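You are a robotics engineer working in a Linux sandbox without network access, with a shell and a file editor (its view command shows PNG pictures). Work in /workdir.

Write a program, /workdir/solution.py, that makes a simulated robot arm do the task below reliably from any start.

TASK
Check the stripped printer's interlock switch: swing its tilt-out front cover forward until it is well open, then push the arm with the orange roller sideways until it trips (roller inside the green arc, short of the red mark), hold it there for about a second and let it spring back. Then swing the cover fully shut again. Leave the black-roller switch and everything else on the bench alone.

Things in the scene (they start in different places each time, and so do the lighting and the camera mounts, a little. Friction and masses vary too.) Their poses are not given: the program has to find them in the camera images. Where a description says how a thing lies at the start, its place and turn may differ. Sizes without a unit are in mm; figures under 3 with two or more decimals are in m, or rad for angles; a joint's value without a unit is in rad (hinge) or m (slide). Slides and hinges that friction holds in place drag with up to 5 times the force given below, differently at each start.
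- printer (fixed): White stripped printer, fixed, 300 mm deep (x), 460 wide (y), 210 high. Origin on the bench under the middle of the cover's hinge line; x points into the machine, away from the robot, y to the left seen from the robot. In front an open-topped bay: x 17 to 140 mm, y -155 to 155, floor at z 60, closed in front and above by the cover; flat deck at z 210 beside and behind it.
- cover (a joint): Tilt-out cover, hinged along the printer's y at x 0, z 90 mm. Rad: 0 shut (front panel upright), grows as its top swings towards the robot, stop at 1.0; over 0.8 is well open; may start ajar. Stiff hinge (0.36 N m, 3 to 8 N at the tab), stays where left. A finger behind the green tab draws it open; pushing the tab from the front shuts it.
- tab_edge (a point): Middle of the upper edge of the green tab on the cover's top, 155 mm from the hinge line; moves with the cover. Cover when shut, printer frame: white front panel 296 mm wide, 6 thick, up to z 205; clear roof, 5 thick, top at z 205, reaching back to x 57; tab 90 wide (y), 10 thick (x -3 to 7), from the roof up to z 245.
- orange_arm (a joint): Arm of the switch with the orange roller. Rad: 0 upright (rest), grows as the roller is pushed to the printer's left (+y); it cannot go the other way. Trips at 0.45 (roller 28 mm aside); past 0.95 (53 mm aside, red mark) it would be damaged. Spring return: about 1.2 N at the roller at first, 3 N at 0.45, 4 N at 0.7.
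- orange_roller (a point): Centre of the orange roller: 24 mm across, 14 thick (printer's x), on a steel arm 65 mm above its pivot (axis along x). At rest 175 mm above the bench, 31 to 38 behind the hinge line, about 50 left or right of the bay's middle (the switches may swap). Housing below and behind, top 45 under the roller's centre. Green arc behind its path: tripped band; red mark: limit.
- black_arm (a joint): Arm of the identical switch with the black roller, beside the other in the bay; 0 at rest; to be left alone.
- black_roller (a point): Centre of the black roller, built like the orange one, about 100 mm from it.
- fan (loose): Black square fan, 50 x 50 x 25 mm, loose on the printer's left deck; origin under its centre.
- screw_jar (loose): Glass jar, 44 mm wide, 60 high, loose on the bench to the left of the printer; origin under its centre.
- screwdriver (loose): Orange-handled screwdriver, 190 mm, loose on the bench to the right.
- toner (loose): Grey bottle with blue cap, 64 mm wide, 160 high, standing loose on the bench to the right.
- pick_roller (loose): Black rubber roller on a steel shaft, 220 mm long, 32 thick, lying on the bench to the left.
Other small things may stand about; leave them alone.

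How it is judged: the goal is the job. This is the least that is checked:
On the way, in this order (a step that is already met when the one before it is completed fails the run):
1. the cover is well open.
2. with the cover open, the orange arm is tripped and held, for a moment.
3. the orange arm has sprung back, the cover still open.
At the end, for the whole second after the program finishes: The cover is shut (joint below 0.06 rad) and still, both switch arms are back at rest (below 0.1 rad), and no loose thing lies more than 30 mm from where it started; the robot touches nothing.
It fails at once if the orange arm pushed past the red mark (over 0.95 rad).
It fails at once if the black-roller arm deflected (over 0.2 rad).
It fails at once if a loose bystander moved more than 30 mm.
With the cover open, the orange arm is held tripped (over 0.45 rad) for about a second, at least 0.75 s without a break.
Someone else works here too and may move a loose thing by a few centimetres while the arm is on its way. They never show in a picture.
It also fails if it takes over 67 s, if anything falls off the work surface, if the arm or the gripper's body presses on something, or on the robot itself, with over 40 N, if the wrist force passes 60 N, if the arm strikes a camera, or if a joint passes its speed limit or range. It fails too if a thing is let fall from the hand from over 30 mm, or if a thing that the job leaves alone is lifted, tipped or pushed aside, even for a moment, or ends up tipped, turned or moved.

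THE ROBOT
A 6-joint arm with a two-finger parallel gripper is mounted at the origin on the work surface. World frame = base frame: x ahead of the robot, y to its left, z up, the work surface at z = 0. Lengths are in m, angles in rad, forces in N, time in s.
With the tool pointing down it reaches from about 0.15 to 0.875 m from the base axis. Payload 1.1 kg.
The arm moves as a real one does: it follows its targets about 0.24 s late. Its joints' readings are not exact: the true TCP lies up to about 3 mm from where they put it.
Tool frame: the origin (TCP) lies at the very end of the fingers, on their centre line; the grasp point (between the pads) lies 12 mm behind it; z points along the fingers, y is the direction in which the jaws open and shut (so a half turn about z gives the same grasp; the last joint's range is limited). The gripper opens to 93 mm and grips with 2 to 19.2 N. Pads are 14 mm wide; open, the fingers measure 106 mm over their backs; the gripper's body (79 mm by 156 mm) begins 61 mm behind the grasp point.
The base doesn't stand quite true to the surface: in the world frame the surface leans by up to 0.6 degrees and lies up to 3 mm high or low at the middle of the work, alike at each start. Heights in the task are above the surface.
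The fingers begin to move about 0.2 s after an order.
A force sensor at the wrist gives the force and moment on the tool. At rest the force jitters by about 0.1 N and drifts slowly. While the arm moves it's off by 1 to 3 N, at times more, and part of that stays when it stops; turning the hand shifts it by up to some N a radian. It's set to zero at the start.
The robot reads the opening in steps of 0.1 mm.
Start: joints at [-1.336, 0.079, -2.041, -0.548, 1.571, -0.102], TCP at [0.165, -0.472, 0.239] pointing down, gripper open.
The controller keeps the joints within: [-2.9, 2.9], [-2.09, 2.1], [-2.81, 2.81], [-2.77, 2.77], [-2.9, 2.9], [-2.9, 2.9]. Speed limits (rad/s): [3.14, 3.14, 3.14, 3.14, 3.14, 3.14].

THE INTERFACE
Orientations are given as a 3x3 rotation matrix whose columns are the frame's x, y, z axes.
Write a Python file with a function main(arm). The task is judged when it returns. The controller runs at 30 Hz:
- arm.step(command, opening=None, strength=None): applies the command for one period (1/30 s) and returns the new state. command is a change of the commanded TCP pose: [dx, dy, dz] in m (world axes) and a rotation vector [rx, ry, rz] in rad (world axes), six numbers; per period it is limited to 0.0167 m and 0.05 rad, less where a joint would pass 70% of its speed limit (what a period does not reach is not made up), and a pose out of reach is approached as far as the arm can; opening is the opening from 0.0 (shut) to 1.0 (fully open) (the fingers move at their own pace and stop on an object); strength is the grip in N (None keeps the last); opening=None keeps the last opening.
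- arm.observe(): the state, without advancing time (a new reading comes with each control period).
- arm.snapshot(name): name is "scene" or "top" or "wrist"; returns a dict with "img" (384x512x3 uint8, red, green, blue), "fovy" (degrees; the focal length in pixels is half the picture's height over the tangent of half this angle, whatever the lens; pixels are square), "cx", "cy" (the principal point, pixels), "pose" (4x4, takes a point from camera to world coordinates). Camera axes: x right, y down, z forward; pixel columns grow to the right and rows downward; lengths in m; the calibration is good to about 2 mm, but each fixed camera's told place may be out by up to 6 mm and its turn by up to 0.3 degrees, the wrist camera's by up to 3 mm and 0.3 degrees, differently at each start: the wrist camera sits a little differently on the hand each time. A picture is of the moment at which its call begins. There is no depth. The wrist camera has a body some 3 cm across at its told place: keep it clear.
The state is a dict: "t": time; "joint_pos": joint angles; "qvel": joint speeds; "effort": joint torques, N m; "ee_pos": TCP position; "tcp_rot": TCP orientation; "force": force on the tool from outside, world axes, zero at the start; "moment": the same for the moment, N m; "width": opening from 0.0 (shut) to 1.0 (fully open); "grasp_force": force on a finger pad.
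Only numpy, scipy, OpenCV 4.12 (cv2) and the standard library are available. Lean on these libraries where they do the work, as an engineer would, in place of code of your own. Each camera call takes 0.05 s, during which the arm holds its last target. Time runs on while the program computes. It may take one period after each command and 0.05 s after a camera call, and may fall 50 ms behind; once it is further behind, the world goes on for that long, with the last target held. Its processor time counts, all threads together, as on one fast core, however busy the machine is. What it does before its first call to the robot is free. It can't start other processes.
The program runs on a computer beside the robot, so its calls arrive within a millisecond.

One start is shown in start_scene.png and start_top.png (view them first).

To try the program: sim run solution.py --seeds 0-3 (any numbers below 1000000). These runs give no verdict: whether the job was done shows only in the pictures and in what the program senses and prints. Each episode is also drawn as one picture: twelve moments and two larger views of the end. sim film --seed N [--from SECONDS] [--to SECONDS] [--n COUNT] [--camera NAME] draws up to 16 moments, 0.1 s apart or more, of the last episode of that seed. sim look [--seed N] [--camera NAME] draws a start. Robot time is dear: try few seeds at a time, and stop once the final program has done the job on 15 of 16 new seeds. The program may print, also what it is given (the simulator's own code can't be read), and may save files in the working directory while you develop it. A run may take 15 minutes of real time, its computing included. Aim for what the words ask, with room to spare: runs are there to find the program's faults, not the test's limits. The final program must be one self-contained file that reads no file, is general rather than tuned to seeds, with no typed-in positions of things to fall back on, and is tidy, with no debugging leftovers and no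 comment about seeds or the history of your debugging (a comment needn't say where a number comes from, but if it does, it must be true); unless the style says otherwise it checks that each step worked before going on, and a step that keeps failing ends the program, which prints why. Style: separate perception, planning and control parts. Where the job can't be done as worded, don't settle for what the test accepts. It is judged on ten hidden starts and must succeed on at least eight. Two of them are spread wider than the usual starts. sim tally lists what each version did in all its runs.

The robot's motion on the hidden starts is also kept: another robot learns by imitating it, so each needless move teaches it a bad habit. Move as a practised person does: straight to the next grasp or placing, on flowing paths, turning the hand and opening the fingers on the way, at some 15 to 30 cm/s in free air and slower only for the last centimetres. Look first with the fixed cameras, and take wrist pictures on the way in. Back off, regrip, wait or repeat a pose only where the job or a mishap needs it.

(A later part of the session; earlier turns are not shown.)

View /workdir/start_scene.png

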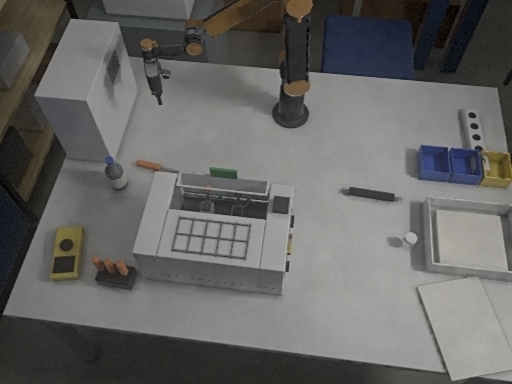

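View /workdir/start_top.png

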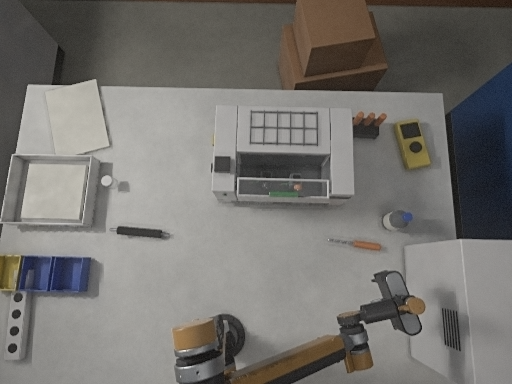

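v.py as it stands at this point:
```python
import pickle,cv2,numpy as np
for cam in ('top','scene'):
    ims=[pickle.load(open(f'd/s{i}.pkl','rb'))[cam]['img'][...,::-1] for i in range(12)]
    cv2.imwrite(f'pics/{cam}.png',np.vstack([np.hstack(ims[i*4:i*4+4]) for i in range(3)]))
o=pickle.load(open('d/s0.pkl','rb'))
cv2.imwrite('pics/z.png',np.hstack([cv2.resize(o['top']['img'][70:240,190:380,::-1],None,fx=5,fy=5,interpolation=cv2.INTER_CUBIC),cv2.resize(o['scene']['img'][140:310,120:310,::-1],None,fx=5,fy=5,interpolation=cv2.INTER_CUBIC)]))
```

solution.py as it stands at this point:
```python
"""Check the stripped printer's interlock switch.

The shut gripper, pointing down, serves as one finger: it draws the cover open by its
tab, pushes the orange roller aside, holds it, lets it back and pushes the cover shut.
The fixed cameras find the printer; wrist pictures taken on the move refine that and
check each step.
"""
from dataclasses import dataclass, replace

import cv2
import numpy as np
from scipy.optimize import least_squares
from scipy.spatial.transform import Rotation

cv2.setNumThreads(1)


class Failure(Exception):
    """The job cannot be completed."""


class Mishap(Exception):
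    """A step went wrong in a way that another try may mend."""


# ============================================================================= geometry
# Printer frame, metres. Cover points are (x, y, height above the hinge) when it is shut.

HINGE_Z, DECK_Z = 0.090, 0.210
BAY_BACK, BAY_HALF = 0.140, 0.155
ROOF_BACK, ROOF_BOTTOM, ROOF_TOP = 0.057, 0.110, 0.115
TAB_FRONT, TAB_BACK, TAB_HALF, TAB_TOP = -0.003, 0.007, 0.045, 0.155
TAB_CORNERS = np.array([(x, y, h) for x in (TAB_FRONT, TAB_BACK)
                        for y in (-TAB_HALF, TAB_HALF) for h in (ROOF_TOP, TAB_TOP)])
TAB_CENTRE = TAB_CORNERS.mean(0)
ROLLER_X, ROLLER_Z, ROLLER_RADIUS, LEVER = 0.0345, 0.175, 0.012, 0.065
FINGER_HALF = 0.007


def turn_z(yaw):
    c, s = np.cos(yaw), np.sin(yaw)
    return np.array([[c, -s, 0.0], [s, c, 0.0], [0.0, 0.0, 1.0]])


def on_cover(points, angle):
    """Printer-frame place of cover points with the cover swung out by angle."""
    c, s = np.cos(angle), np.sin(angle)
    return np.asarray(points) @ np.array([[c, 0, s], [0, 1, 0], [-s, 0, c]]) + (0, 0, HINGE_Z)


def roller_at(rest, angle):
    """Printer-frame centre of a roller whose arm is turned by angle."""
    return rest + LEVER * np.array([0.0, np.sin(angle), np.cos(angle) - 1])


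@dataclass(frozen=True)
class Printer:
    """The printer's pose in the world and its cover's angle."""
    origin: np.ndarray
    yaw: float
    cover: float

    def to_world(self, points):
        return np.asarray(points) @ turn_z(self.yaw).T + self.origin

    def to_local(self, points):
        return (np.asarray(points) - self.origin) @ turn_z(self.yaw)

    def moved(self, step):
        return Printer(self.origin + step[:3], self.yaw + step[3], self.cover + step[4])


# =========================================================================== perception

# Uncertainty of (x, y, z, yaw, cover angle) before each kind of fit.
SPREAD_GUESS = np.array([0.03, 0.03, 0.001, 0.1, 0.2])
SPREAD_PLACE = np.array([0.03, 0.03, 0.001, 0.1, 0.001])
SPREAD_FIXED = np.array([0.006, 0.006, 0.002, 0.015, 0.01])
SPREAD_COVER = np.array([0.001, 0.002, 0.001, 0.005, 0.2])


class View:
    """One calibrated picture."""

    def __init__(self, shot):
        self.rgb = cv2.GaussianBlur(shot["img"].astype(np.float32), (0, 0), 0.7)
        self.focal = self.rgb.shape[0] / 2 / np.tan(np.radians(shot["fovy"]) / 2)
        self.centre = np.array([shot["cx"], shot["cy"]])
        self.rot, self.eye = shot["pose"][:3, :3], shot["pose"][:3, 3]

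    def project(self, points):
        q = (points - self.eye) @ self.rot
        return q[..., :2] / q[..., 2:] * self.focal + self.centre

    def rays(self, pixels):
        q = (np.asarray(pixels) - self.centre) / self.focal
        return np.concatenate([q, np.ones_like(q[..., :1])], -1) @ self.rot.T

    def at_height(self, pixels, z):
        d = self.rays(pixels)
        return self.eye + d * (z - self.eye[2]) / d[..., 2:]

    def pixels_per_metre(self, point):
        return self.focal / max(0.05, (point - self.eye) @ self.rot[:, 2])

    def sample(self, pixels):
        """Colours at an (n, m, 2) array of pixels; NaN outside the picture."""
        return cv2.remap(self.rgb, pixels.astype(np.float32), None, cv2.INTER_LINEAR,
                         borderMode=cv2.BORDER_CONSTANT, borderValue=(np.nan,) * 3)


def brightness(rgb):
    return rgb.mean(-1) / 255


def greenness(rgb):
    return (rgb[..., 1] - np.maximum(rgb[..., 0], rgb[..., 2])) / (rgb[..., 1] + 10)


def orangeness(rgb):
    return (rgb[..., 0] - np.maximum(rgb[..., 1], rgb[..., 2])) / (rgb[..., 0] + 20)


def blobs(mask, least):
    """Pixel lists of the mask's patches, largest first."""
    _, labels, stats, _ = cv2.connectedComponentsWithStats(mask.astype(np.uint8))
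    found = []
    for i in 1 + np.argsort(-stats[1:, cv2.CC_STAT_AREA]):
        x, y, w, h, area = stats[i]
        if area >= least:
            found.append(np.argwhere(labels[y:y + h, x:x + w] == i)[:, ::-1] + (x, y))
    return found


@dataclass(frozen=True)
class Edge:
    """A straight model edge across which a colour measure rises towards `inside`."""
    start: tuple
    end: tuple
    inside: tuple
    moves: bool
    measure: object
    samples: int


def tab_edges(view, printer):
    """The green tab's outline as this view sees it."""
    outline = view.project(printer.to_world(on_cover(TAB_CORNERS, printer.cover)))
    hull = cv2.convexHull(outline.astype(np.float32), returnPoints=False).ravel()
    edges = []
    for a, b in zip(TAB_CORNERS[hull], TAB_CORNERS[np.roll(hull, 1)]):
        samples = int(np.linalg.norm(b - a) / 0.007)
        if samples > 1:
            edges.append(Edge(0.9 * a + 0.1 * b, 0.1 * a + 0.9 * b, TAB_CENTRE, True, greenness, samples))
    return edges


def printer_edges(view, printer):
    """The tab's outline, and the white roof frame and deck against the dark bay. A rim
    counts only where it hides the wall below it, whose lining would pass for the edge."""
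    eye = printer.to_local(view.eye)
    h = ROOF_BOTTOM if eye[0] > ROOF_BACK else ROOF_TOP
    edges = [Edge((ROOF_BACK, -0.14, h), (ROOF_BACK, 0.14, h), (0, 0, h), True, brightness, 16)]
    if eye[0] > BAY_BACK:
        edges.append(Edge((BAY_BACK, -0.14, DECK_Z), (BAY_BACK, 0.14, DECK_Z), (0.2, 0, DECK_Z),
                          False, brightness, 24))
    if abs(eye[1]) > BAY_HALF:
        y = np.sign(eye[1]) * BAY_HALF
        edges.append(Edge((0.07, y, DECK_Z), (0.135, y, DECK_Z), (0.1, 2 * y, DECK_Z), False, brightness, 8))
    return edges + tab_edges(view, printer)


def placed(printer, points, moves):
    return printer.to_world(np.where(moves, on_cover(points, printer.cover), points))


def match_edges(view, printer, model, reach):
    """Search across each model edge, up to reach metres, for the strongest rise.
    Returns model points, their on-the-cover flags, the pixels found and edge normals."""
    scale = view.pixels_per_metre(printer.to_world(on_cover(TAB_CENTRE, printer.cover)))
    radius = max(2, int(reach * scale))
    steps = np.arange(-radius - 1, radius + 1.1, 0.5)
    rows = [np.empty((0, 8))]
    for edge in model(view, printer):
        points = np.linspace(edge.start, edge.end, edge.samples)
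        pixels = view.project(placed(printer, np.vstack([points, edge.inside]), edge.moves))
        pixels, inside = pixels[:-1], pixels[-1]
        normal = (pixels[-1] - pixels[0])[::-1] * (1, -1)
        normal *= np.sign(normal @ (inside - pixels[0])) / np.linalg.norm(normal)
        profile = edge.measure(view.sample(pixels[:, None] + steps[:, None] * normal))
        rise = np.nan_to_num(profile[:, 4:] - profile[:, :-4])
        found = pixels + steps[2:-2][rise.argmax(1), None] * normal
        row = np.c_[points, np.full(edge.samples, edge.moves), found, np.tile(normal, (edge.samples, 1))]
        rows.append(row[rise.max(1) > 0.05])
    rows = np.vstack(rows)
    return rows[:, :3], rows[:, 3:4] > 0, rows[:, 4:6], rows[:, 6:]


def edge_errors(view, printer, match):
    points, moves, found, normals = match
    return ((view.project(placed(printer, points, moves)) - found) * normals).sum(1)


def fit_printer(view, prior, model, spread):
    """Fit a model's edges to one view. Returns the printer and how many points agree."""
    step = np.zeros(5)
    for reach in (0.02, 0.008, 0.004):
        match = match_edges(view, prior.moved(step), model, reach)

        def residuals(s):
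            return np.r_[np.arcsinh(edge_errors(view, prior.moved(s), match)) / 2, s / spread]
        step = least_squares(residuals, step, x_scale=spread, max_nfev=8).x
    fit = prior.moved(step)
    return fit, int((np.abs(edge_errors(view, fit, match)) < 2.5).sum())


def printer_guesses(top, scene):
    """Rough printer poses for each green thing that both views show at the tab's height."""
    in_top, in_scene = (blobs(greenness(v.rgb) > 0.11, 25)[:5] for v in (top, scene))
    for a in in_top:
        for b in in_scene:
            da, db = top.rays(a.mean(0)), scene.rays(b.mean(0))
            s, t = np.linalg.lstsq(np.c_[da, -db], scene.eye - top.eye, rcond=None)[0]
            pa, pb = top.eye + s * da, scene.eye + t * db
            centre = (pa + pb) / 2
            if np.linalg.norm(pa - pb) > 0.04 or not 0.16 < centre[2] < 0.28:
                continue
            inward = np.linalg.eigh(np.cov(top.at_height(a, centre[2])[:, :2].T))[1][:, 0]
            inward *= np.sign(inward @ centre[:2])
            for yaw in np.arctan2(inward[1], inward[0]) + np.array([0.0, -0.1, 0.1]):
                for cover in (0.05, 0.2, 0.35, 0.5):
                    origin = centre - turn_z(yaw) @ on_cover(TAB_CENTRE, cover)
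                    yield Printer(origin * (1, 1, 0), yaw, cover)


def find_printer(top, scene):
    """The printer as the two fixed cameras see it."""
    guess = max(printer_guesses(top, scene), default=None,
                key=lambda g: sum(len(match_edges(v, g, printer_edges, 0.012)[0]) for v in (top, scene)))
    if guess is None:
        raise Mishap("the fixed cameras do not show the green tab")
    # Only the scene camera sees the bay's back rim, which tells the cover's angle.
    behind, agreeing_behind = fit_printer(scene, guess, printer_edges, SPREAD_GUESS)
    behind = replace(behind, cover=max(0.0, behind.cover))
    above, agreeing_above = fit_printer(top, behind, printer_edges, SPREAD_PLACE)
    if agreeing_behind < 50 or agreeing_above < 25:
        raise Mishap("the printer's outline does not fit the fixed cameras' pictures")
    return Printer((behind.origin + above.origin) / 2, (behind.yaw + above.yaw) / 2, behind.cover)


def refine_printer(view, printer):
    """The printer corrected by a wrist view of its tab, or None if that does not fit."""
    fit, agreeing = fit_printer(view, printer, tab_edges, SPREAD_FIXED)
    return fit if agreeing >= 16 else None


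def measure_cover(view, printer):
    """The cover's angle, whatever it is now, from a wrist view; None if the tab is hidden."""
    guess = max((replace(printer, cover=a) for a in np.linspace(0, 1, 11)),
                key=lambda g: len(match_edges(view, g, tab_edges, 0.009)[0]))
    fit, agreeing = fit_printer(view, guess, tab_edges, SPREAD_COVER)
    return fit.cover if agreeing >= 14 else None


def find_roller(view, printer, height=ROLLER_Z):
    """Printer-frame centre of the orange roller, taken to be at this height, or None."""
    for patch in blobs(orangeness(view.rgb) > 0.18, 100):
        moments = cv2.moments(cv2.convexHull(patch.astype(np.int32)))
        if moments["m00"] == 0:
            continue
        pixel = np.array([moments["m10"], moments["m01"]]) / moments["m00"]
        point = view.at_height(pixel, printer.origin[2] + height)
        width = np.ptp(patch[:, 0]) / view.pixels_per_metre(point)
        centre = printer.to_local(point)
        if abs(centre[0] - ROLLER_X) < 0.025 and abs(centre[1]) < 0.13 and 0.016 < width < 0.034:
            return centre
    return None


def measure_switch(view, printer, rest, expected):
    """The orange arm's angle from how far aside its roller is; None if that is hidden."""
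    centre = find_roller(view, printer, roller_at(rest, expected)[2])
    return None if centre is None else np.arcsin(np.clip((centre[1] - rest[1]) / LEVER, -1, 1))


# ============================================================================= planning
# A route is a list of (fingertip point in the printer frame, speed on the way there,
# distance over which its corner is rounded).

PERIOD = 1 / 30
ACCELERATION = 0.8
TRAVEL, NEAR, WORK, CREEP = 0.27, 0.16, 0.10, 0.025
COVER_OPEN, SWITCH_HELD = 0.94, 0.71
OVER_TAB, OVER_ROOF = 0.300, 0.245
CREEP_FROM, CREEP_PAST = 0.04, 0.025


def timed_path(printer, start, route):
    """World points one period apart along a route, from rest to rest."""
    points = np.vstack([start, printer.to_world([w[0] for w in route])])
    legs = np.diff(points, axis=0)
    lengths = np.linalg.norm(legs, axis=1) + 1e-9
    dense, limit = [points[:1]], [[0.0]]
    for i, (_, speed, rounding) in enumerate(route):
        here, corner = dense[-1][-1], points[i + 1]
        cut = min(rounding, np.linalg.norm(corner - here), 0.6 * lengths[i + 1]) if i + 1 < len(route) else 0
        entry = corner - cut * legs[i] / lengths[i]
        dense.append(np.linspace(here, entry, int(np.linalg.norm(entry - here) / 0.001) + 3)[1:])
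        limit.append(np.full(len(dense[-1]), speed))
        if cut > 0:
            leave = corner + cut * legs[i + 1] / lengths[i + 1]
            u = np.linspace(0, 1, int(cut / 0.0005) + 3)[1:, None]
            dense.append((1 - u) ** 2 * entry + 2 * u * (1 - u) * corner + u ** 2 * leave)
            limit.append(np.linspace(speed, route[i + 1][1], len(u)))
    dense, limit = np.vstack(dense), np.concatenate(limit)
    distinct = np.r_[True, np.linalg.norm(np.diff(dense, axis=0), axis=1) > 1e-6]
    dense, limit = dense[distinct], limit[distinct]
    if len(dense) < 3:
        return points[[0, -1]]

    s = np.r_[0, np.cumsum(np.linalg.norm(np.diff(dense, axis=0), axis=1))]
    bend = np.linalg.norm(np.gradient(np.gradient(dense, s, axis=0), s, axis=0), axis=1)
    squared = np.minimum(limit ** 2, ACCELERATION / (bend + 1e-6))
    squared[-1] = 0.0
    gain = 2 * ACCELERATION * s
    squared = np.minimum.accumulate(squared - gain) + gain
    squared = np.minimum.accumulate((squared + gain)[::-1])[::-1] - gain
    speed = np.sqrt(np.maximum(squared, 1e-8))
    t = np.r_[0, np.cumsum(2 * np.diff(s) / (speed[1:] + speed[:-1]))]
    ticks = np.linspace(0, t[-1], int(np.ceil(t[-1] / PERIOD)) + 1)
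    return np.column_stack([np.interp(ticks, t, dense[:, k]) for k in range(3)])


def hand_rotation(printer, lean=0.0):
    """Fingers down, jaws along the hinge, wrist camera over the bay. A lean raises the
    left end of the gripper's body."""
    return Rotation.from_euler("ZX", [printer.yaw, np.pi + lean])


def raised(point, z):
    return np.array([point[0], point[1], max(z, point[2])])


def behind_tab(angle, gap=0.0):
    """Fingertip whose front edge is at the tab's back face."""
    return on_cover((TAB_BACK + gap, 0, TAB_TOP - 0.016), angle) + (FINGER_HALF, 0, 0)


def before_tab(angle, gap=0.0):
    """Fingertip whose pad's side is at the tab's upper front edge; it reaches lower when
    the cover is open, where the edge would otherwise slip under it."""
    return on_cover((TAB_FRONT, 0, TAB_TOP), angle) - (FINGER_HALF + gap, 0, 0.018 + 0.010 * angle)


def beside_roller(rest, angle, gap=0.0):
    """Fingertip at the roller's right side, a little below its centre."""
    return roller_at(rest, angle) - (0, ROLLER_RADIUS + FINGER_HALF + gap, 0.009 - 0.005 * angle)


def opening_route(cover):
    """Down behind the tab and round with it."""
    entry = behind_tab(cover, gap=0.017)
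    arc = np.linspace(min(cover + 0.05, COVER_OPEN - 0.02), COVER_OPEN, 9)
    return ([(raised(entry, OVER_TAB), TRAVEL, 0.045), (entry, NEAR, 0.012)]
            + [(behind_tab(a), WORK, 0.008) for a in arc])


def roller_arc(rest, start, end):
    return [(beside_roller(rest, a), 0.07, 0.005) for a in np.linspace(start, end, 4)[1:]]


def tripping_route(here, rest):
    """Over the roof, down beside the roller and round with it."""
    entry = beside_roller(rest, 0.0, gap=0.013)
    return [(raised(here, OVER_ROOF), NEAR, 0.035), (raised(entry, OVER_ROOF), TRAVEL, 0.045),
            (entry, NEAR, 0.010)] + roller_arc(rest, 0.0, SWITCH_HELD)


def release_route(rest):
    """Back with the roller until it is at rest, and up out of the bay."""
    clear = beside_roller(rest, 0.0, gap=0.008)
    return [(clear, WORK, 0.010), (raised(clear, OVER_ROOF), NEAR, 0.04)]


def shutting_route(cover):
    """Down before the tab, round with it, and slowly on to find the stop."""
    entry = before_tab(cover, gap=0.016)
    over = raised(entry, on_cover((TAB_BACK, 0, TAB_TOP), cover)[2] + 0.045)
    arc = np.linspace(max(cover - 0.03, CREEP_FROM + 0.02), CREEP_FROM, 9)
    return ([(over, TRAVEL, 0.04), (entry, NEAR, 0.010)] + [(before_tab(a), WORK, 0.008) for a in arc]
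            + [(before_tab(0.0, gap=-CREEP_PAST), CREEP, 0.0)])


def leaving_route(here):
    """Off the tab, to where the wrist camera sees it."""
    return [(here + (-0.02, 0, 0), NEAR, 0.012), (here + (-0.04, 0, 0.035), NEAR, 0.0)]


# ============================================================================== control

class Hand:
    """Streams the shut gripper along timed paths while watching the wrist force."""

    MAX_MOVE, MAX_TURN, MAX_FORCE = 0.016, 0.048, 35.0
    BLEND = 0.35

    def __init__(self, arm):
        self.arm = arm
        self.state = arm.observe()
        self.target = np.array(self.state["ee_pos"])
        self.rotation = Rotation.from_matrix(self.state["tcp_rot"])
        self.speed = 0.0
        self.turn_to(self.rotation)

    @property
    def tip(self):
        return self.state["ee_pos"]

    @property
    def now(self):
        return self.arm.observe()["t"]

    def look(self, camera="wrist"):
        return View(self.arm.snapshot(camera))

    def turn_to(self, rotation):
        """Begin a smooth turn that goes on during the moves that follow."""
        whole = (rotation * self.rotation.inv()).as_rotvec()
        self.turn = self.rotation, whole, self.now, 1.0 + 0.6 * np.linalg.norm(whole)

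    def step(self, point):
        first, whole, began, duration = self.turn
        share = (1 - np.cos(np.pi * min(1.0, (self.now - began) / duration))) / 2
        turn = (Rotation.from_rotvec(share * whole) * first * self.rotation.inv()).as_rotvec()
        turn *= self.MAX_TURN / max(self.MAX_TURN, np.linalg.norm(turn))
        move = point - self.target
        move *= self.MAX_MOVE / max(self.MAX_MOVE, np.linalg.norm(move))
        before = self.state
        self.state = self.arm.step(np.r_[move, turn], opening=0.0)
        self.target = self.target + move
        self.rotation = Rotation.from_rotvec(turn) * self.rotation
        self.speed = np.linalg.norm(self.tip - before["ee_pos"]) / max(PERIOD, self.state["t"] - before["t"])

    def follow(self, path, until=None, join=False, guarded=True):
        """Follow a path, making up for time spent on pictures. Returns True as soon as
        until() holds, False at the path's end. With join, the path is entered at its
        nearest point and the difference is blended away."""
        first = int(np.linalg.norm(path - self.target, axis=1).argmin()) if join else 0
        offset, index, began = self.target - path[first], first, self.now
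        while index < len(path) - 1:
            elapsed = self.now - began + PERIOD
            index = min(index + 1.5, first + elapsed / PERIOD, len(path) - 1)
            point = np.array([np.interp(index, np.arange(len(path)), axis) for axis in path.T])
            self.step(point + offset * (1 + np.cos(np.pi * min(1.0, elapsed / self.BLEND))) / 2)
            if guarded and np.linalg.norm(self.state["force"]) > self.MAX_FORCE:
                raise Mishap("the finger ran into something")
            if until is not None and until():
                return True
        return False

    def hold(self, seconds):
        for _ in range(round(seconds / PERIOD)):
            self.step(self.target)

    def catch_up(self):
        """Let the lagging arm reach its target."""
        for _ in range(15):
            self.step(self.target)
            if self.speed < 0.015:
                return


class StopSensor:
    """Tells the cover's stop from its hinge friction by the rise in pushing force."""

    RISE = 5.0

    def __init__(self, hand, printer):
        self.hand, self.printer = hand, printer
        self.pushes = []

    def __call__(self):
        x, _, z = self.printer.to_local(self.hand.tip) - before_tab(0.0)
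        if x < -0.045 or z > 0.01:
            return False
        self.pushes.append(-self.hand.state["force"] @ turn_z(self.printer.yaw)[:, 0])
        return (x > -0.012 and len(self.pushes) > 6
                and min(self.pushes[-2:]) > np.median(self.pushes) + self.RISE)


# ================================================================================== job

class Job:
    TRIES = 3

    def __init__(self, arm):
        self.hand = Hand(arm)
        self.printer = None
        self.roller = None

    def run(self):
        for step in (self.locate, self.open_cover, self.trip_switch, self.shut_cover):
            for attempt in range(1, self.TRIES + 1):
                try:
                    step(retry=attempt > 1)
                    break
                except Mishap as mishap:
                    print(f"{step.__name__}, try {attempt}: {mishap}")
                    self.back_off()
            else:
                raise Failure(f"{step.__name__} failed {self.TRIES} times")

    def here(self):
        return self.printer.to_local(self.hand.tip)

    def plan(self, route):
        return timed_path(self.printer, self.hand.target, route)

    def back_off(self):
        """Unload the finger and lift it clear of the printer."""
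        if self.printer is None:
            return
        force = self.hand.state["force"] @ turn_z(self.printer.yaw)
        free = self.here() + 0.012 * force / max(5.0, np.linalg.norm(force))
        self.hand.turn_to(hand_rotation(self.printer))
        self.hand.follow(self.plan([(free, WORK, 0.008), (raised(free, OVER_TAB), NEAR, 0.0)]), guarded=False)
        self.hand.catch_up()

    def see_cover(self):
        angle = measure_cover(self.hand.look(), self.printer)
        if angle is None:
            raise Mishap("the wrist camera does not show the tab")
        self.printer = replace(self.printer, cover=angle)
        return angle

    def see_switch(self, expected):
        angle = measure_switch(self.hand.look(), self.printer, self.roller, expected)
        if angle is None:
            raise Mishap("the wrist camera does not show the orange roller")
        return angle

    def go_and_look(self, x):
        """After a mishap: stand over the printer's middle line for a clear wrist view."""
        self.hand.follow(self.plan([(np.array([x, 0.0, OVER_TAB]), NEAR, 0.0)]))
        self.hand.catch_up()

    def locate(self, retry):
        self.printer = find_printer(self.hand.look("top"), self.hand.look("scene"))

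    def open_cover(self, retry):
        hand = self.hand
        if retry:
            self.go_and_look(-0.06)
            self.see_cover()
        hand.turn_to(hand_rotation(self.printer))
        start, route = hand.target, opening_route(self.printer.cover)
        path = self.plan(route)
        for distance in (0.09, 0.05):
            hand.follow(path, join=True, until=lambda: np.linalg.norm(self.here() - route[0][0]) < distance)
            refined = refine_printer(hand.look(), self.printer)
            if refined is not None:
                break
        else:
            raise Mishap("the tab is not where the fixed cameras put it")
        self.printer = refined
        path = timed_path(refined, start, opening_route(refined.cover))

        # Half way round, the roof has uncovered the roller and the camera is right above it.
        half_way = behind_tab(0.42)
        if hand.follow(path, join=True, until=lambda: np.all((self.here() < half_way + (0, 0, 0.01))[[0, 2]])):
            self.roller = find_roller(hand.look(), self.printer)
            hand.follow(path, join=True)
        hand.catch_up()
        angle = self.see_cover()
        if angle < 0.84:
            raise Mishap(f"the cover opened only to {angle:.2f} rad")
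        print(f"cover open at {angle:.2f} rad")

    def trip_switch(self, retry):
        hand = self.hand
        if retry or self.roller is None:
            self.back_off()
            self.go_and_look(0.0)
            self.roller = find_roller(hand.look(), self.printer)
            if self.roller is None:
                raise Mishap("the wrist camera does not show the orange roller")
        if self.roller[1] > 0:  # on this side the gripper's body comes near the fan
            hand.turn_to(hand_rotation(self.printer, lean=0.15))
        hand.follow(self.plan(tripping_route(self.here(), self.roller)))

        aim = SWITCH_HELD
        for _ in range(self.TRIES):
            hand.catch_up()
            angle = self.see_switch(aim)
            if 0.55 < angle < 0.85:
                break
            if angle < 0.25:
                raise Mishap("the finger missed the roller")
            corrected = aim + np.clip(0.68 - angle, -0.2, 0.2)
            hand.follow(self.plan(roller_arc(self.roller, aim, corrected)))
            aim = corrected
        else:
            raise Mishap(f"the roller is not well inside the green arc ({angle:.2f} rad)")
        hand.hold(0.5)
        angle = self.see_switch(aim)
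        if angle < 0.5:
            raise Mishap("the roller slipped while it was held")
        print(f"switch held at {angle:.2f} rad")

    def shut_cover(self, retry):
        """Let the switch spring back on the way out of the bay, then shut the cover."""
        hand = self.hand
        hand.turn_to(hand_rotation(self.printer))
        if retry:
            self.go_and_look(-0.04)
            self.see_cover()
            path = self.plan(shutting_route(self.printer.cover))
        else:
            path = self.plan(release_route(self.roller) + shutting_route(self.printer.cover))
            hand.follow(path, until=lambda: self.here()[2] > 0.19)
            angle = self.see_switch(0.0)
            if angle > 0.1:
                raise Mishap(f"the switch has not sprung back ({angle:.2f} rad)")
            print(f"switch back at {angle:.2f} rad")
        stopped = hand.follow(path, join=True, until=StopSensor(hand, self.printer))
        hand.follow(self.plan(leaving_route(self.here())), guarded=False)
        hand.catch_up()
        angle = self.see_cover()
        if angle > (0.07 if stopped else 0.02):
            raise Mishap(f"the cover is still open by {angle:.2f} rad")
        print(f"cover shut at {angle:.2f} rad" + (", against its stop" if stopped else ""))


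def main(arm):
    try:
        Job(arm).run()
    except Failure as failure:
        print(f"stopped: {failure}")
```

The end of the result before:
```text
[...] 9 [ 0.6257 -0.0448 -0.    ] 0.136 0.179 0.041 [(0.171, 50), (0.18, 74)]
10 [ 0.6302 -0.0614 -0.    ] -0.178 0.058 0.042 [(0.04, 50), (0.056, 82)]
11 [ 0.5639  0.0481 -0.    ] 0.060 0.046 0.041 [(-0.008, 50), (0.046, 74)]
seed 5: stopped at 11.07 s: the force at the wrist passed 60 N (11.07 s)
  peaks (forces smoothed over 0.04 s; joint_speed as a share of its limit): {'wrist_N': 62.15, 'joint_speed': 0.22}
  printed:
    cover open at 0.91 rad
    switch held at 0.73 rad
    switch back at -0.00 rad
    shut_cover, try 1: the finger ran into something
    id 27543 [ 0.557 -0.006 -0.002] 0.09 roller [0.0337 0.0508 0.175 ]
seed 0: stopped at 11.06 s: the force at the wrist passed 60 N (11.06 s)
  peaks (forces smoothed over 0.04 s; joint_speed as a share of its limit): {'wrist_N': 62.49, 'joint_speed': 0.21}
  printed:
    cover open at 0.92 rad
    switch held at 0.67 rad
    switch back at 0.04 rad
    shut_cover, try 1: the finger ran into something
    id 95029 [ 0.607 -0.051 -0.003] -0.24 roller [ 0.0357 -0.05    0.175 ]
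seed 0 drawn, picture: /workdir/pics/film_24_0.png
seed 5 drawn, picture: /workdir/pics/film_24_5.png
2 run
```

```bash
cd /workdir; cat > v3.py <<'E'
import pickle,cv2,numpy as np,sys
from solution import *
np.set_printoptions(precision=1,suppress=True,linewidth=200)
o=pickle.load(open(f'd/r{sys.argv[1]}.pkl','rb'));t0,t1,k=float(sys.argv[2]),float(sys.argv[3]),int(sys.argv[4])
ims=[]
for n,st,s in o['shots']:
    im=s['img'][...,::-1].copy();cv2.putText(im,'%.2f'%st['t'],(5,20),0,.6,(0,255,255));ims.append(im)
while len(ims)%3: ims.append(ims[0]*0)
cv2.imwrite('pics/z.png',np.vstack([np.hstack(ims[i:i+3]) for i in range(0,len(ims),3)]))
P=Printer(*o['P'])
tg=o['shots'][0][1]['ee_pos']+np.cumsum([c[:3] for c,_ in o['log']],0)
for p,(c,s) in list(zip(tg,o['log']))[::k]:
    if t0<s['t']<t1: print('%.2f'%s['t'],P.to_local(p)*1e3,P.to_local(s['ee_pos'])*1e3,s['force']@turn_z(P.yaw),round(s['width'],2))
E
python3 v3.py 27543 4.5 20 2
```

View /workdir/pics/z.png

View /workdir/pics/film_24_5.png

```text
4.57 [-100.7    0.   178.1] [-83.    0.4 197.1] [ 0.7  3.7 10.3] 0.0
4.63 [-101.1    0.   177.6] [-87.7   0.4 192.7] [0.9 3.3 9.4] 0.0
4.70 [-101.1    0.   177.6] [-91.6   0.4 188.8] [-0.2  3.2  9.4] 0.0
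4.77 [-101.1    0.   177.6] [-94.2   0.4 186.1] [-0.1  3.2  8.3] 0.0
4.83 [-101.1    0.   177.6] [-95.8   0.5 184.4] [1.1 3.2 7.4] 0.0
4.90 [-101.1    0.   177.6] [-96.7   0.5 183.4] [1.6 3.5 7.1] 0.0
5.02 [-101.1    0.   178.3] [-97.5   0.5 182.6] [2.3 3.3 6.8] 0.0
5.08 [-100.9    0.   181.6] [-97.7   0.5 182.3] [2.5 3.4 6.6] 0.0
5.15 [-100.5    0.1  188.6] [-97.8   0.5 182.5] [4.1 3.  4.2] 0.0
5.22 [-99.8   0.1 198.6] [-98.5   0.4 183.1] [6.8 0.6 1.3] 0.0
5.28 [-99.2   0.2 209.2] [-100.2    0.1  184.8] [ 1.5 -0.4 -0.1] 0.0
5.35 [-97.7   0.4 220. ] [-101.6    0.   188.8] [-0.   0.6 -1.3] 0.0
5.42 [-93.6   1.  230.4] [-101.    -0.   196.4] [ 0.5 -0.3 -0.5] 0.0
5.48 [-87.1   1.9 237.8] [-99.6  -0.  205.6] [-0.  -0.2 -0.7] 0.0
5.55 [-78.1   3.1 242.6] [-97.    0.2 215.2] [ 0.4 -0.5 -0.8] 0.0
5.62 [-65.8   4.8 244.9] [-92.9   0.7 224.2] [ 0.1 -0.5 -0.4] 0.0
5.68 [-49.9   7.1 245. ] [-86.9   1.4 232.1] [-0.5 -0.9  0.2] 0.0
5.75 [-32.2   9.5 245. ] [-78.3   2.1 238.5] [-0.3  0.7  0.7] 0.0
5.82 [-14.6  12.  245. ] [-67.2   3.1 242.5] [-0.7 -0.9  2.3] 0.0
5.88 [  1.2  14.2 244. ] [-53.6   4.8 244.8] [-0.9 -1.   0.9] 0.0
5.95 [ 13.3  15.9 240.3] [-38.6   6.7 246. ] [-1.3 -0.6  0.8] 0.0
6.02 [ 22.1  17.1 234.2] [-23.4   8.7 246.2] [ 0.1 -0.7 -0.3] 0.0
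6.08 [ 28.5  18.  225.5] [ -9.3  10.7 244.7] [ 0.9 -0.5  0.4] 0.0
6.15 [ 32.3  18.6 214.2] [  2.6  12.4 241.1] [ 0.1  0.2 -0. ] 0.0
6.22 [ 33.6  18.8 203. ] [ 12.4  13.8 235.5] [-0.5 -0.2  0.5] 0.0
6.28 [ 33.7  18.8 192.4] [ 19.9  14.9 227.9] [-0.5  0.1  0.3] 0.0
6.35 [ 33.7  18.8 181.8] [ 25.   15.7 218.6] [ 0.5 -1.  -0.6] 0.0
6.42 [ 33.7  19.  173.3] [ 28.8  16.1 209.3] [ 0.7 -0.4 -0.2] 0.0
6.48 [ 33.7  21.4 168.3] [ 31.2  16.3 199.8] [ 0.5 -1.3 -0.4] 0.0
6.55 [ 33.7  26.3 166. ] [ 32.2  16.8 190.4] [-0.  -0.9 -0.8] 0.0
6.62 [ 33.7  31.1 165.7] [ 32.7  18.  182.4] [ 0.4 -0.1 -0.8] 0.0
6.68 [ 33.7  35.7 165.6] [ 33.1  20.7 176.5] [ 0.  -0.  -0.2] 0.0
6.75 [ 33.7  40.4 165.5] [ 33.3  24.4 172.7] [-0.  -1.6 -0.1] 0.0
6.82 [ 33.7  45.  165.3] [ 33.6  28.7 170.4] [-0.2 -0.5 -0.3] 0.0
6.88 [ 33.7  49.5 164.6] [ 33.8  33.1 169. ] [ 0.4  0.2 -0.8] 0.0
6.95 [ 33.7  54.  163.4] [ 34.1  37.3 168.3] [-0.1 -1.7  0.5] 0.0
7.02 [ 33.7  58.4 162. ] [ 34.4  41.6 167.7] [ 0.3 -2.4  1.3] 0.0
7.08 [ 33.7  62.7 160.3] [ 34.4  46.1 166.8] [-0.7 -2.7  1.4] 0.0
7.15 [ 33.7  66.8 158.1] [ 34.4  50.6 165.5] [-0.8 -2.4  2.1] 0.0
7.22 [ 33.7  70.8 155.8] [ 34.3  55.  163.9] [-0.  -3.   2.3] 0.0
7.28 [ 33.7  73.6 154.2] [ 34.3  59.4 162.1] [-0.1 -3.2  2.8] 0.0
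7.35 [ 33.7  74.1 153.8] [ 34.5  63.6 160.4] [-1.4 -2.7  5.3] 0.0
7.42 [ 33.7  74.1 153.8] [ 34.5  67.3 158.8] [-1.7 -2.8  5.7] 0.0
7.48 [ 33.7  74.1 153.8] [ 34.5  69.8 157.6] [-0.6 -2.6  5.3] 0.0
7.55 [ 33.7  74.1 153.8] [ 34.4  71.3 156.7] [-1.2 -2.9  4.9] 0.0
7.62 [ 33.7  74.1 153.8] [ 34.4  72.2 156.2] [-0.7 -3.4  4.8] 0.0
7.73 [ 33.7  74.1 153.8] [ 34.4  72.9 155.8] [-0.4 -2.8  5. ] 0.0
7.80 [ 33.7  74.1 153.8] [ 34.4  73.1 155.7] [-0.6 -2.8  5.2] 0.0
7.87 [ 33.7  74.1 153.8] [ 34.4  73.2 155.6] [-0.5 -3.   5. ] 0.0
7.93 [ 33.7  74.1 153.8] [ 34.4  73.2 155.6] [-0.5 -3.   4.9] 0.0
8.00 [ 33.7  74.1 153.8] [ 34.4  73.3 155.6] [-0.5 -2.9  5. ] 0.0
8.07 [ 33.7  74.1 153.8] [ 34.4  73.3 155.5] [-0.5 -3.   5. ] 0.0
8.13 [ 33.7  74.1 153.8] [ 34.4  73.3 155.5] [-0.6 -2.8  5. ] 0.0
8.25 [ 33.7  73.5 154. ] [ 34.4  73.3 155.5] [-0.6 -2.9  5.1] 0.0
8.32 [ 33.7  70.3 154.8] [ 34.4  73.3 155.5] [-0.4 -3.   5. ] 0.0
8.38 [ 33.7  64.1 156.3] [ 34.4  73.3 155.5] [-0.5 -2.7  5. ] 0.0
8.45 [ 33.7  57.7 157.8] [ 34.5  72.7 155.6] [-0.5 -1.1  7.2] 0.0
8.52 [ 33.7  51.2 159.4] [ 34.4  70.5 155.8] [-0.2 -0.7  7.1] 0.0
8.58 [ 33.7  44.8 160.9] [ 34.3  66.  156.4] [ 1.  -0.8  6.9] 0.0
8.65 [ 33.7  38.3 162.5] [ 34.1  60.5 157.4] [ 1.2 -1.7  5.5] 0.0
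8.72 [ 33.7  31.9 164.1] [ 33.9  54.6 158.3] [ 2.4 -3.   4.2] 0.0
8.78 [ 33.7  26.5 167.6] [ 33.   48.4 158.6] [ 2.9 -2.2  0.6] 0.0
8.85 [ 33.7  24.  173.3] [ 32.   42.2 159.1] [ 0.8 -1.8 -1.5] 0.0
8.92 [ 33.7  23.8 182.3] [ 31.7  36.3 161.2] [ 0.  -1.2 -1.3] 0.0
8.98 [ 33.7  23.8 192.9] [ 32.3  31.8 165.9] [-0.7 -0.8  0.1] 0.0
9.05 [ 33.7  23.8 203.5] [ 32.9  28.5 172.8] [-0.3 -0.4  0.1] 0.0
9.12 [ 33.   23.7 214.4] [ 33.4  25.9 181.2] [-0.7  0.2  0.8] 0.0
9.18 [ 30.   23.3 225.5] [ 33.7  24.3 190.6] [-0.1 -0.1  0.5] 0.0
9.30 [ 24.5  22.6 233.8] [ 32.9  23.2 207.9] [-0.1 -0.5  0.4] 0.0
9.37 [ 16.6  21.5 239.4] [ 31.5  22.7 216.2] [0.2 0.6 0.4] 0.0
9.43 [  5.5  20.1 242.6] [ 28.6  22.3 223.6] [-0.4  0.4 -0.9] 0.0
9.50 [ -9.2  18.1 242.9] [ 24.4  22.  231. ] [ 0.3 -0.8  0.1] 0.0
9.57 [-26.7  15.8 242. ] [ 17.1  21.6 236.5] [ 0.6 -0.3  0.6] 0.0
9.63 [-44.4  13.5 241.1] [  6.9  20.3 240. ] [ 0.5 -0.2  0.7] 0.0
9.70 [-62.1  11.2 240.3] [ -6.3  18.6 241.7] [0.9 0.1 1.1] 0.0
9.77 [-79.8   8.8 239.4] [-21.2  16.5 242.6] [ 0.9 -1.8  0.9] 0.0
9.83 [-97.6   6.5 238.5] [-37.2  14.2 242.9] [-0.6 -0.5  1.2] 0.0
9.90 [-113.9    4.3  237.4] [-53.9  11.9 242.7] [0.  0.9 0.5] 0.0
9.97 [-126.3    2.7  233.9] [-71.    9.5 242.3] [-0.7  0.   0. ] 0.0
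10.03 [-135.4    1.5  228.1] [-87.5   7.2 241.6] [-1.  -0.7  1.4] 0.0
10.10 [-141.8    0.7  219.9] [-102.3    5.2  239.9] [-0.8  0.2  1.4] 0.0
10.17 [-145.7    0.2  208.9] [-114.8    3.5  236.5] [-0.8 -0.2  1.2] 0.0
10.23 [-146.9    0.   197.7] [-124.9    2.2  231. ] [-0.  -0.7  0.3] 0.0
10.30 [-146.9    0.   187.1] [-132.4    1.3  223.4] [-0.9 -0.  -0.6] 0.0
10.37 [-146.9    0.   176.5] [-137.5    0.6  214.8] [-1.3 -0.4  0.5] 0.0
10.43 [-146.9    0.   166.8] [-140.5    0.2  205.4] [-0.9  0.8  0.4] 0.0
10.50 [-145.8    0.   160.7] [-142.4   -0.   195.3] [-0.4  0.4  0.5] 0.0
10.57 [-142.3    0.   158.1] [-143.6   -0.1  185.4] [-0.7 -0.2  0.2] 0.0
10.63 [-136.2    0.   158.4] [-143.9   -0.1  176.9] [ 0.1  0.3 -0.3] 0.0
10.70 [-130.     0.   160.5] [-142.8   -0.4  170.6] [-1.1 -0.3 -0.4] 0.0
10.77 [-124.7    0.   164.4] [-140.6   -0.7  166.2] [ 0.3  0.1 -0.7] 0.0
10.83 [-120.3    0.   169.4] [-137.    -0.7  164.2] [-0.3 -0.1 -0.7] 0.0
10.90 [-115.9    0.   174.4] [-132.2   -0.9  164.7] [-9.4  0.6  1.4] 0.0
10.97 [-111.3    0.   179.2] [-131.8   -1.   164.2] [-40.7   3.6  24.1] 0.0
11.03 [-113.    -0.   178.7] [-131.1   -1.   165.2] [-53.5   3.7  31. ] 0.0
```

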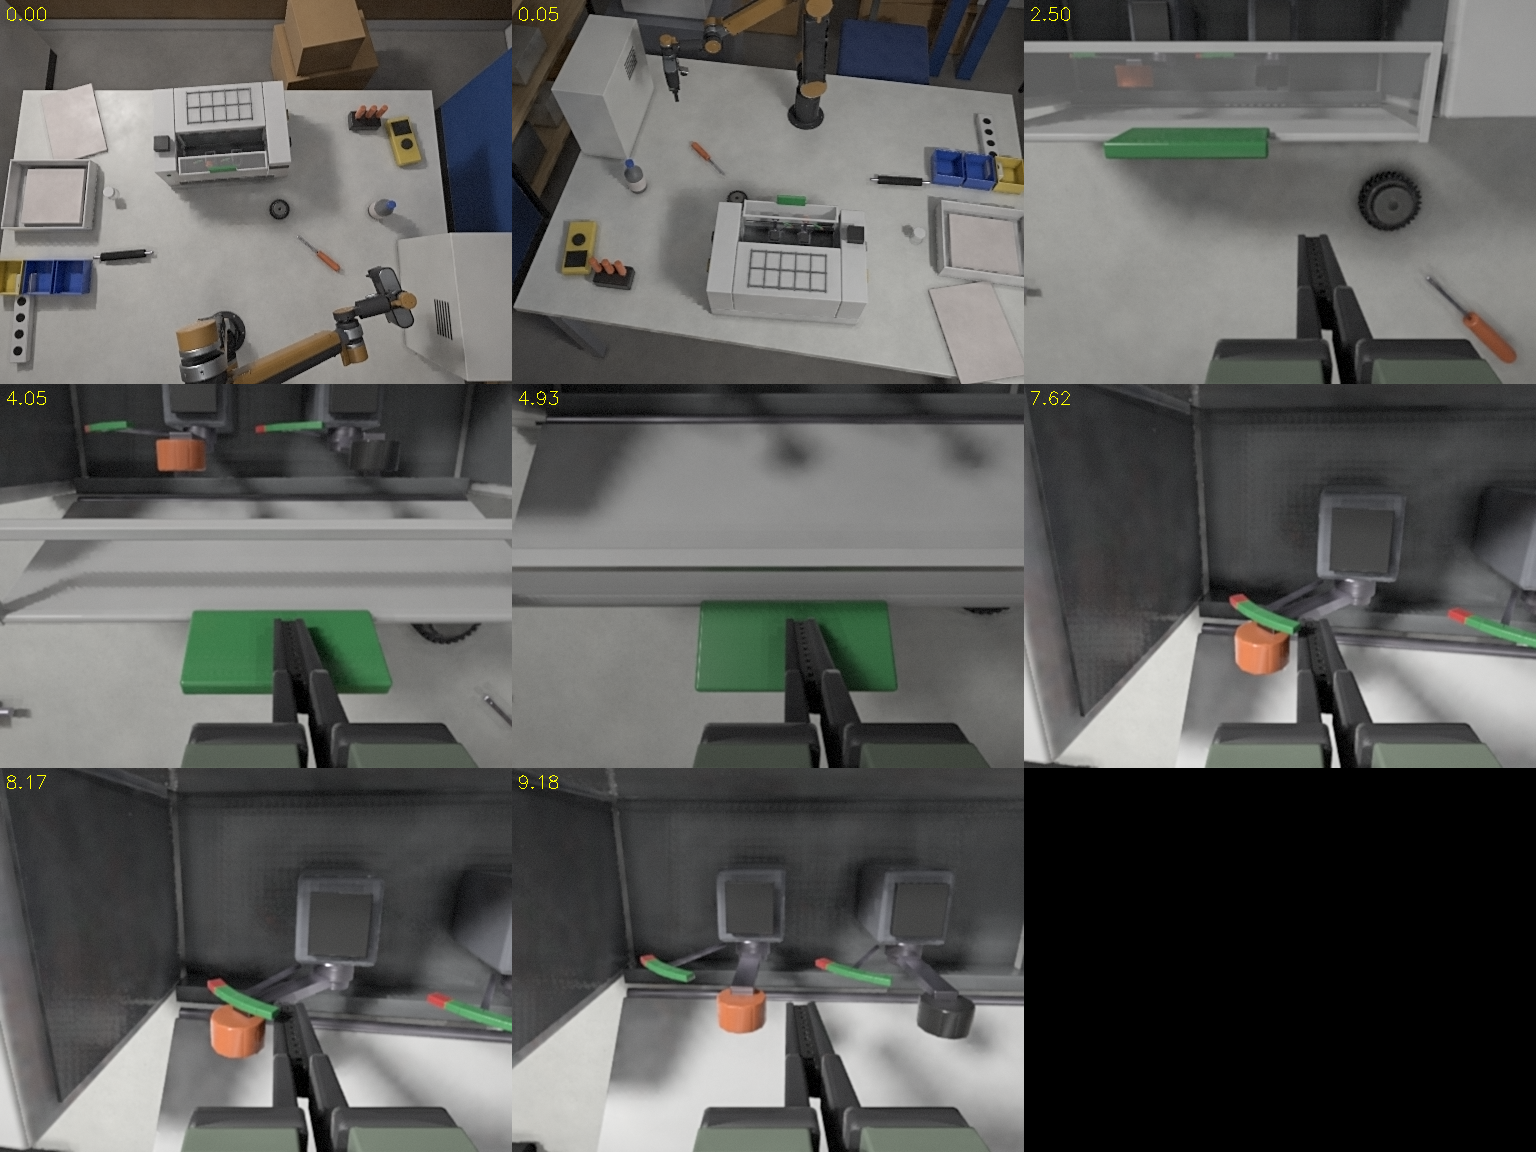

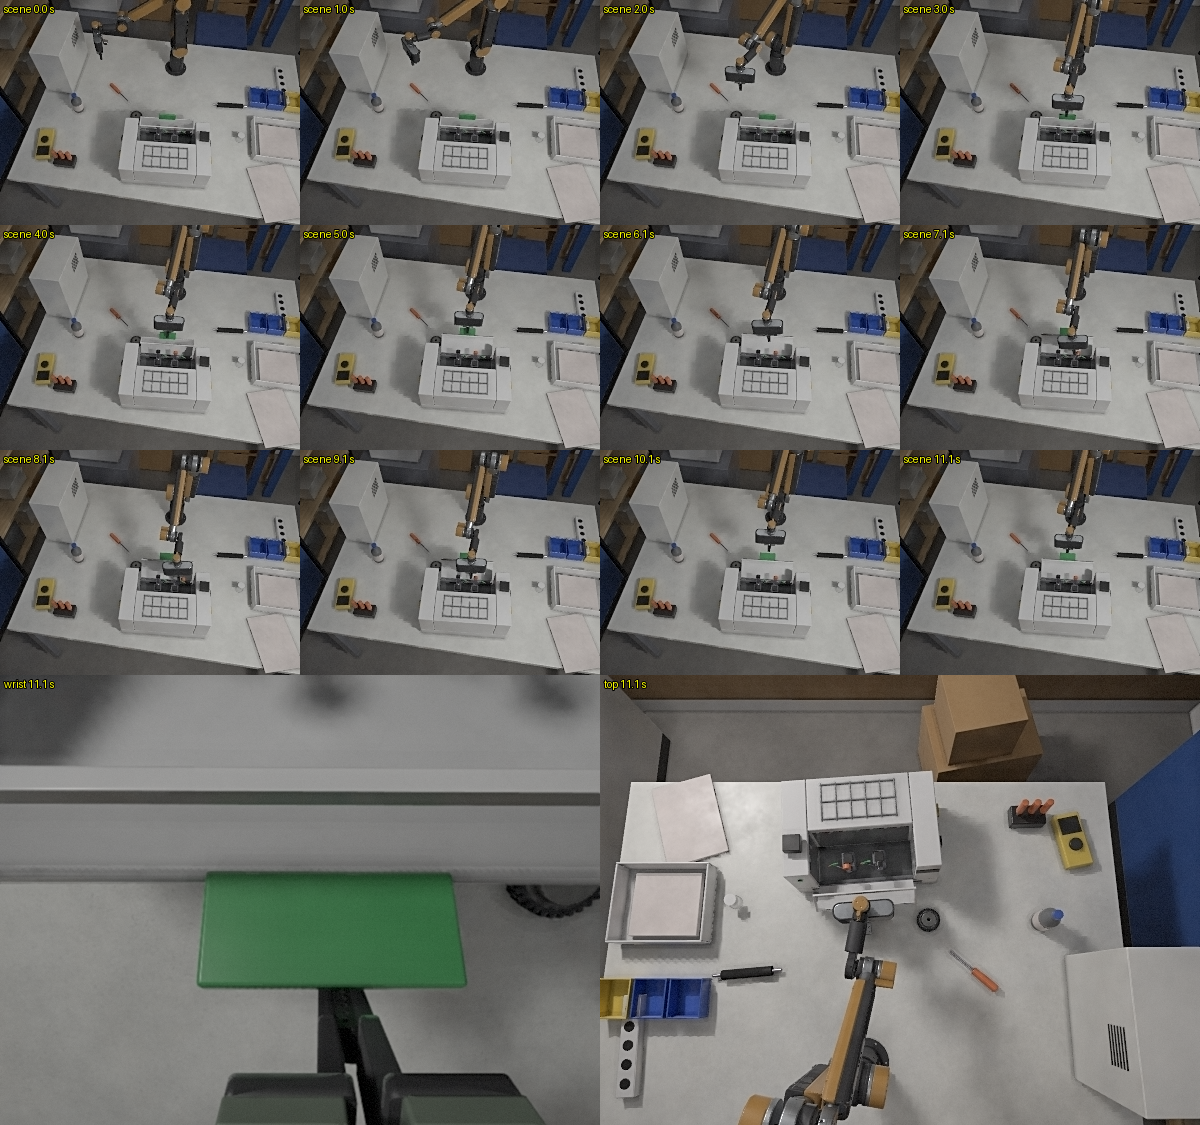

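```bash
cd /workdir; cat > fk.py <<'E'
import pickle,glob,numpy as np
from scipy.spatial.transform import Rotation as R
from scipy.optimize import least_squares
np.set_printoptions(precision=4,suppress=True,linewidth=200)
S=[s for f in glob.glob('d/[pr]*.pkl') for _,s in pickle.load(open(f,'rb'))['log'][::6]]
Q=np.array([s['joint_pos'] for s in S]);X=np.array([s['ee_pos'] for s in S]);M=np.array([s['tcp_rot'] for s in S])
print(Q.min(0),Q.max(0))
import itertools
def rots(q,sg,ax):
    out=[];r=R.identity(len(q))
    for i in range(6): r=r*R.from_rotvec(np.outer(q[:,i]*sg[i],np.eye(3)[ax[i]]));out.append(r)
    return out
best=[]
for ax in [(2,1,1,1,2,1),(2,1,1,1,0,1),(2,1,1,1,2,0),(2,1,1,1,0,2)]:
  for sg in itertools.product((1,-1),repeat=5):
    sg=(1,)+sg;r=rots(Q,sg,ax);d=r[-1].inv()*R.from_matrix(M);best.append(((d*d.mean().inv()).magnitude().mean(),ax,sg))
e,ax,sg=min(best);print(e,ax,sg)
r=rots(Q,sg,ax);d=(r[-1].inv()*R.from_matrix(M)).mean();print(d.as_matrix())
A=np.concatenate([x.as_matrix() for x in r],2).reshape(-1,18);L=np.linalg.lstsq(A,X.ravel(),rcond=1e-4)[0];print(L.reshape(6,3),np.abs(A@L-X.ravel()).max())
pickle.dump((ax,sg,L.reshape(6,3),d.as_matrix()),open('d/fk.pk','wb'))
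E
python3 fk.py
```

```text
[-1.3363 -0.1864 -2.3576 -0.8188  1.5616 -0.7244] [-0.0185  0.5228 -1.6663 -0.2873  1.7199  0.6175]
3.458277298204353e-16 (2, 1, 1, 1, 2, 1) (1, 1, -1, 1, 1, -1)
[[ 0. -1. -0.]
 [ 0.  0. -1.]
 [ 1.  0.  0.]]
[[-0.      0.0128  0.2402]
 [ 0.      0.0128  0.3952]
 [-0.      0.0128  0.373 ]
 [-0.      0.0128  0.074 ]
 [ 0.     -0.1006  0.074 ]
 [-0.     -0.1006 -0.    ]] 1.582067810090848e-15
```

```bash
cd /workdir; python3 - <<'E'
s=open('solution.py').read()
def rep(a,b):
    global s
    assert s.count(a)==1,a
    s=s.replace(a,b)
def between(a,b,new):
    global s
    i=s.index(a);j=s.index(b,i);s=s[:i]+new+s[j:]
rep("TRAVEL, NEAR, WORK, CREEP = 0.27, 0.16, 0.10, 0.025","TRAVEL, NEAR, WORK, TOUCH, CREEP = 0.27, 0.16, 0.11, 0.065, 0.025")
between("def hand_rotation","def raised",'''def hand_rotation(printer, lean=0.0, pitch=0.0):
    """Fingers down, jaws along the hinge, wrist camera over the bay. A lean raises the
    left end of the gripper's body; a pitch points the fingers into the printer."""
    return Rotation.from_euler("ZYX", [printer.yaw, -pitch, np.pi + lean])


def shutting_pitch(printer):
    """An upright finger pushes the open tab almost straight at the hinge, so it is pitched;
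    less so near the base, where the elbow is already tightly folded."""
    reach = np.linalg.norm(printer.to_world(on_cover((0, 0, TAB_TOP), 1.0))[:2])
    return float(np.interp(reach, (0.33, 0.42), (0.1, 0.45)))


''')
between("def before_tab","def opening_route",'''def before_tab(angle, pitch):
    """Pitched fingertip at the tab's front. It reaches further under the tab the more open
    the cover is, so in shutting it slides outwards: friction then lifts the tab, where
    sliding inwards would wedge it against the hinge."""
    slope = min(angle, pitch)
    depth = 0.015 + 0.036 * (angle - slope)
    return (on_cover((TAB_FRONT, 0, TAB_TOP), angle) + depth * np.array([np.sin(slope), 0, -np.cos(slope)])
            - FINGER_HALF * np.array([np.cos(pitch), 0, np.sin(pitch)]))


def beside_roller(rest, angle, gap=0.0):
    """Fingertip at the roller's right side, just below its centre and clear of the green arc."""
    return roller_at(rest, angle) - (0.002, ROLLER_RADIUS + FINGER_HALF + gap, 0.009 * (1 - angle))


''')
between("def roller_arc","# ============================================================================== control",'''def roller_arc(rest, start, end, speed=TOUCH):
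    return [(beside_roller(rest, a), speed, 0.005) for a in np.linspace(start, end, 4)[1:]]


def tripping_route(here, rest):
    """Over the roof, down beside the roller and round with it."""
    entry = beside_roller(rest, 0.0, gap=0.013)
    return [(raised(here + (0.022, 0, 0), OVER_ROOF), NEAR, 0.035), (raised(entry, OVER_ROOF), TRAVEL, 0.045),
            (entry, NEAR, 0.010)] + roller_arc(rest, 0.0, SWITCH_HELD)


def release_route(rest):
    """Back with the roller until it is at rest, and up out of the bay."""
    clear = beside_roller(rest, 0.0, gap=0.008)
    return roller_arc(rest, SWITCH_HELD, 0.1, WORK) + [(clear, WORK, 0.010), (raised(clear, OVER_ROOF), NEAR, 0.04)]


def to_tab_front_route(cover, pitch):
    """Over the tab and down in front of it, along the finger's own line."""
    entry = before_tab(cover + RUN_UP, pitch)
    rise = on_cover((TAB_BACK, 0, TAB_TOP), cover)[2] + 0.04 - entry[2]
    return [(entry + rise * np.array([-np.tan(pitch), 0, 1]), TRAVEL, 0.045), (entry, NEAR, 0.0)]


def shutting_route(cover, pitch):
    """Gently on to the tab, round with it, and slowly on to find the stop."""
    arc = np.linspace(max(cover + RUN_UP, 2 * CREEP_FROM), CREEP_FROM, 13)[1:]
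    return ([(before_tab(a, pitch), TOUCH if a > cover - 0.1 else WORK, 0.006) for a in arc]
            + [(before_tab(0.0, pitch) + (CREEP_PAST, 0, 0), CREEP, 0.0)])


def leaving_route(here):
    """Off the tab, to where the wrist camera sees it."""
    return [(here + (-0.02, 0, 0), NEAR, 0.012), (here + (-0.04, 0, 0.025), NEAR, 0.0)]


''')
rep("CREEP_FROM, CREEP_PAST = 0.04, 0.025","RUN_UP = 0.13                          # cover angle by which the finger starts short of the tab\nCREEP_FROM, CREEP_PAST = 0.04, 0.025   # the stop is felt for from this angle, this far past shut")
rep("0.016, 0.048, 35.0","0.016, 0.048, 30.0")
rep("1.0 + 0.6 * np.linalg.norm(whole)","0.7 + 0.75 * np.linalg.norm(whole)")
rep('''    def __init__(self, hand, printer):
        self.hand, self.printer = hand, printer
''','''    def __init__(self, hand, printer, pitch):
        self.hand, self.printer, self.shut = hand, printer, before_tab(0.0, pitch)
''')
rep('''        x, _, z = self.printer.to_local(self.hand.tip) - before_tab(0.0)
        if x < -0.045 or z > 0.01:
''','''        x = (self.printer.to_local(self.hand.tip) - self.shut)[0]
        if x < -0.045:
''')
rep("self.trip_switch, self.shut_cover","self.trip_switch, self.release_switch, self.shut_cover")
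rep('''        self.roller = None

''','''        self.roller = None
        self.onward = None  # a path that one step began and the next carries on

''')
rep('''        self.hand.turn_to(hand_rotation(self.printer))
        self.hand.follow(self.plan([(free, WORK, 0.008), (raised(free, OVER_TAB), NEAR, 0.0)]), guarded=False)
''','''        for _ in range(3):
            self.hand.step(self.printer.to_world(free))
        self.hand.follow(self.plan([(raised(free, OVER_TAB), NEAR, 0.0)]), guarded=False)
''')
rep('''        if self.printer is None:
            return
''','''        self.onward = None
        if self.printer is None:
            return
''')
rep('''wrist view."""
        self.hand.follow(self.plan([(np.array([x, 0.0, OVER_TAB]), NEAR, 0.0)]))
''','''wrist view."""
        self.hand.turn_to(hand_rotation(self.printer))
        self.hand.follow(self.plan([(raised(self.here(), OVER_TAB), NEAR, 0.03), ((x, 0.0, OVER_TAB), NEAR, 0.0)]))
''')
rep("            self.back_off()\n            self.go_and_look(0.0)","            self.go_and_look(0.0)")
rep("hand.hold(0.5)","hand.hold(0.2)")
between("    def shut_cover","        hand.follow(self.plan(leaving",'''    def release_switch(self, retry):
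        """Let the switch spring back, and check it on the way to the tab's front."""
        if retry:
            self.go_and_look(0.0)
        else:
            route = to_tab_front_route(self.printer.cover, shutting_pitch(self.printer))
            self.onward = self.plan(release_route(self.roller) + route)
            self.hand.follow(self.onward, until=lambda: self.here()[2] > ROLLER_Z + 0.015)
        angle = self.see_switch(0.0)
        if angle > 0.1:
            raise Mishap(f"the switch has not sprung back ({angle:.2f} rad)")
        print(f"switch back at {angle:.2f} rad")

    def shut_cover(self, retry):
        hand, pitch = self.hand, shutting_pitch(self.printer)
        if self.onward is None:
            self.go_and_look(-0.04)
            self.onward = self.plan(to_tab_front_route(self.see_cover(), pitch))
        hand.turn_to(hand_rotation(self.printer, pitch=pitch))
        hand.follow(self.onward, join=True)
        hand.catch_up()
        stopped = hand.follow(self.plan(shutting_route(self.printer.cover, pitch)),
                              until=StopSensor(hand, self.printer, pitch))
''')
open('solution.py','w').write(s)
E
cat solution.py tail.py > dev.py; sim run dev.py --seeds 6,0
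```

```text
seed 6: ran (18.67 s)
  peaks (forces smoothed over 0.04 s; joint_speed as a share of its limit): {'wrist_N': 51.54, 'joint_speed': 0.32}
  printed:
    cover open at 0.94 rad
    switch held at 0.66 rad
    switch back at -0.01 rad
    shut_cover, try 1: the finger ran into something
    cover shut at -0.01 rad, against its stop
    id 44339 [ 0.497 -0.117 -0.002] 0.06 roller [0.0398 0.0535 0.175 ]
seed 0: ran (19.23 s)
  peaks (forces smoothed over 0.04 s; joint_speed as a share of its limit): {'wrist_N': 53.24, 'joint_speed': 0.39}
  printed:
    cover open at 0.93 rad
    switch held at 0.65 rad
    switch back at 0.04 rad
    shut_cover, try 1: the finger ran into something
    cover shut at -0.01 rad, against its stop
    id 95029 [ 0.607 -0.051 -0.003] -0.23 roller [ 0.0357 -0.0502  0.175 ]
seed 0 drawn, picture: /workdir/pics/film_26_0.png
seed 6 drawn, picture: /workdir/pics/film_26_6.png
2 run
```

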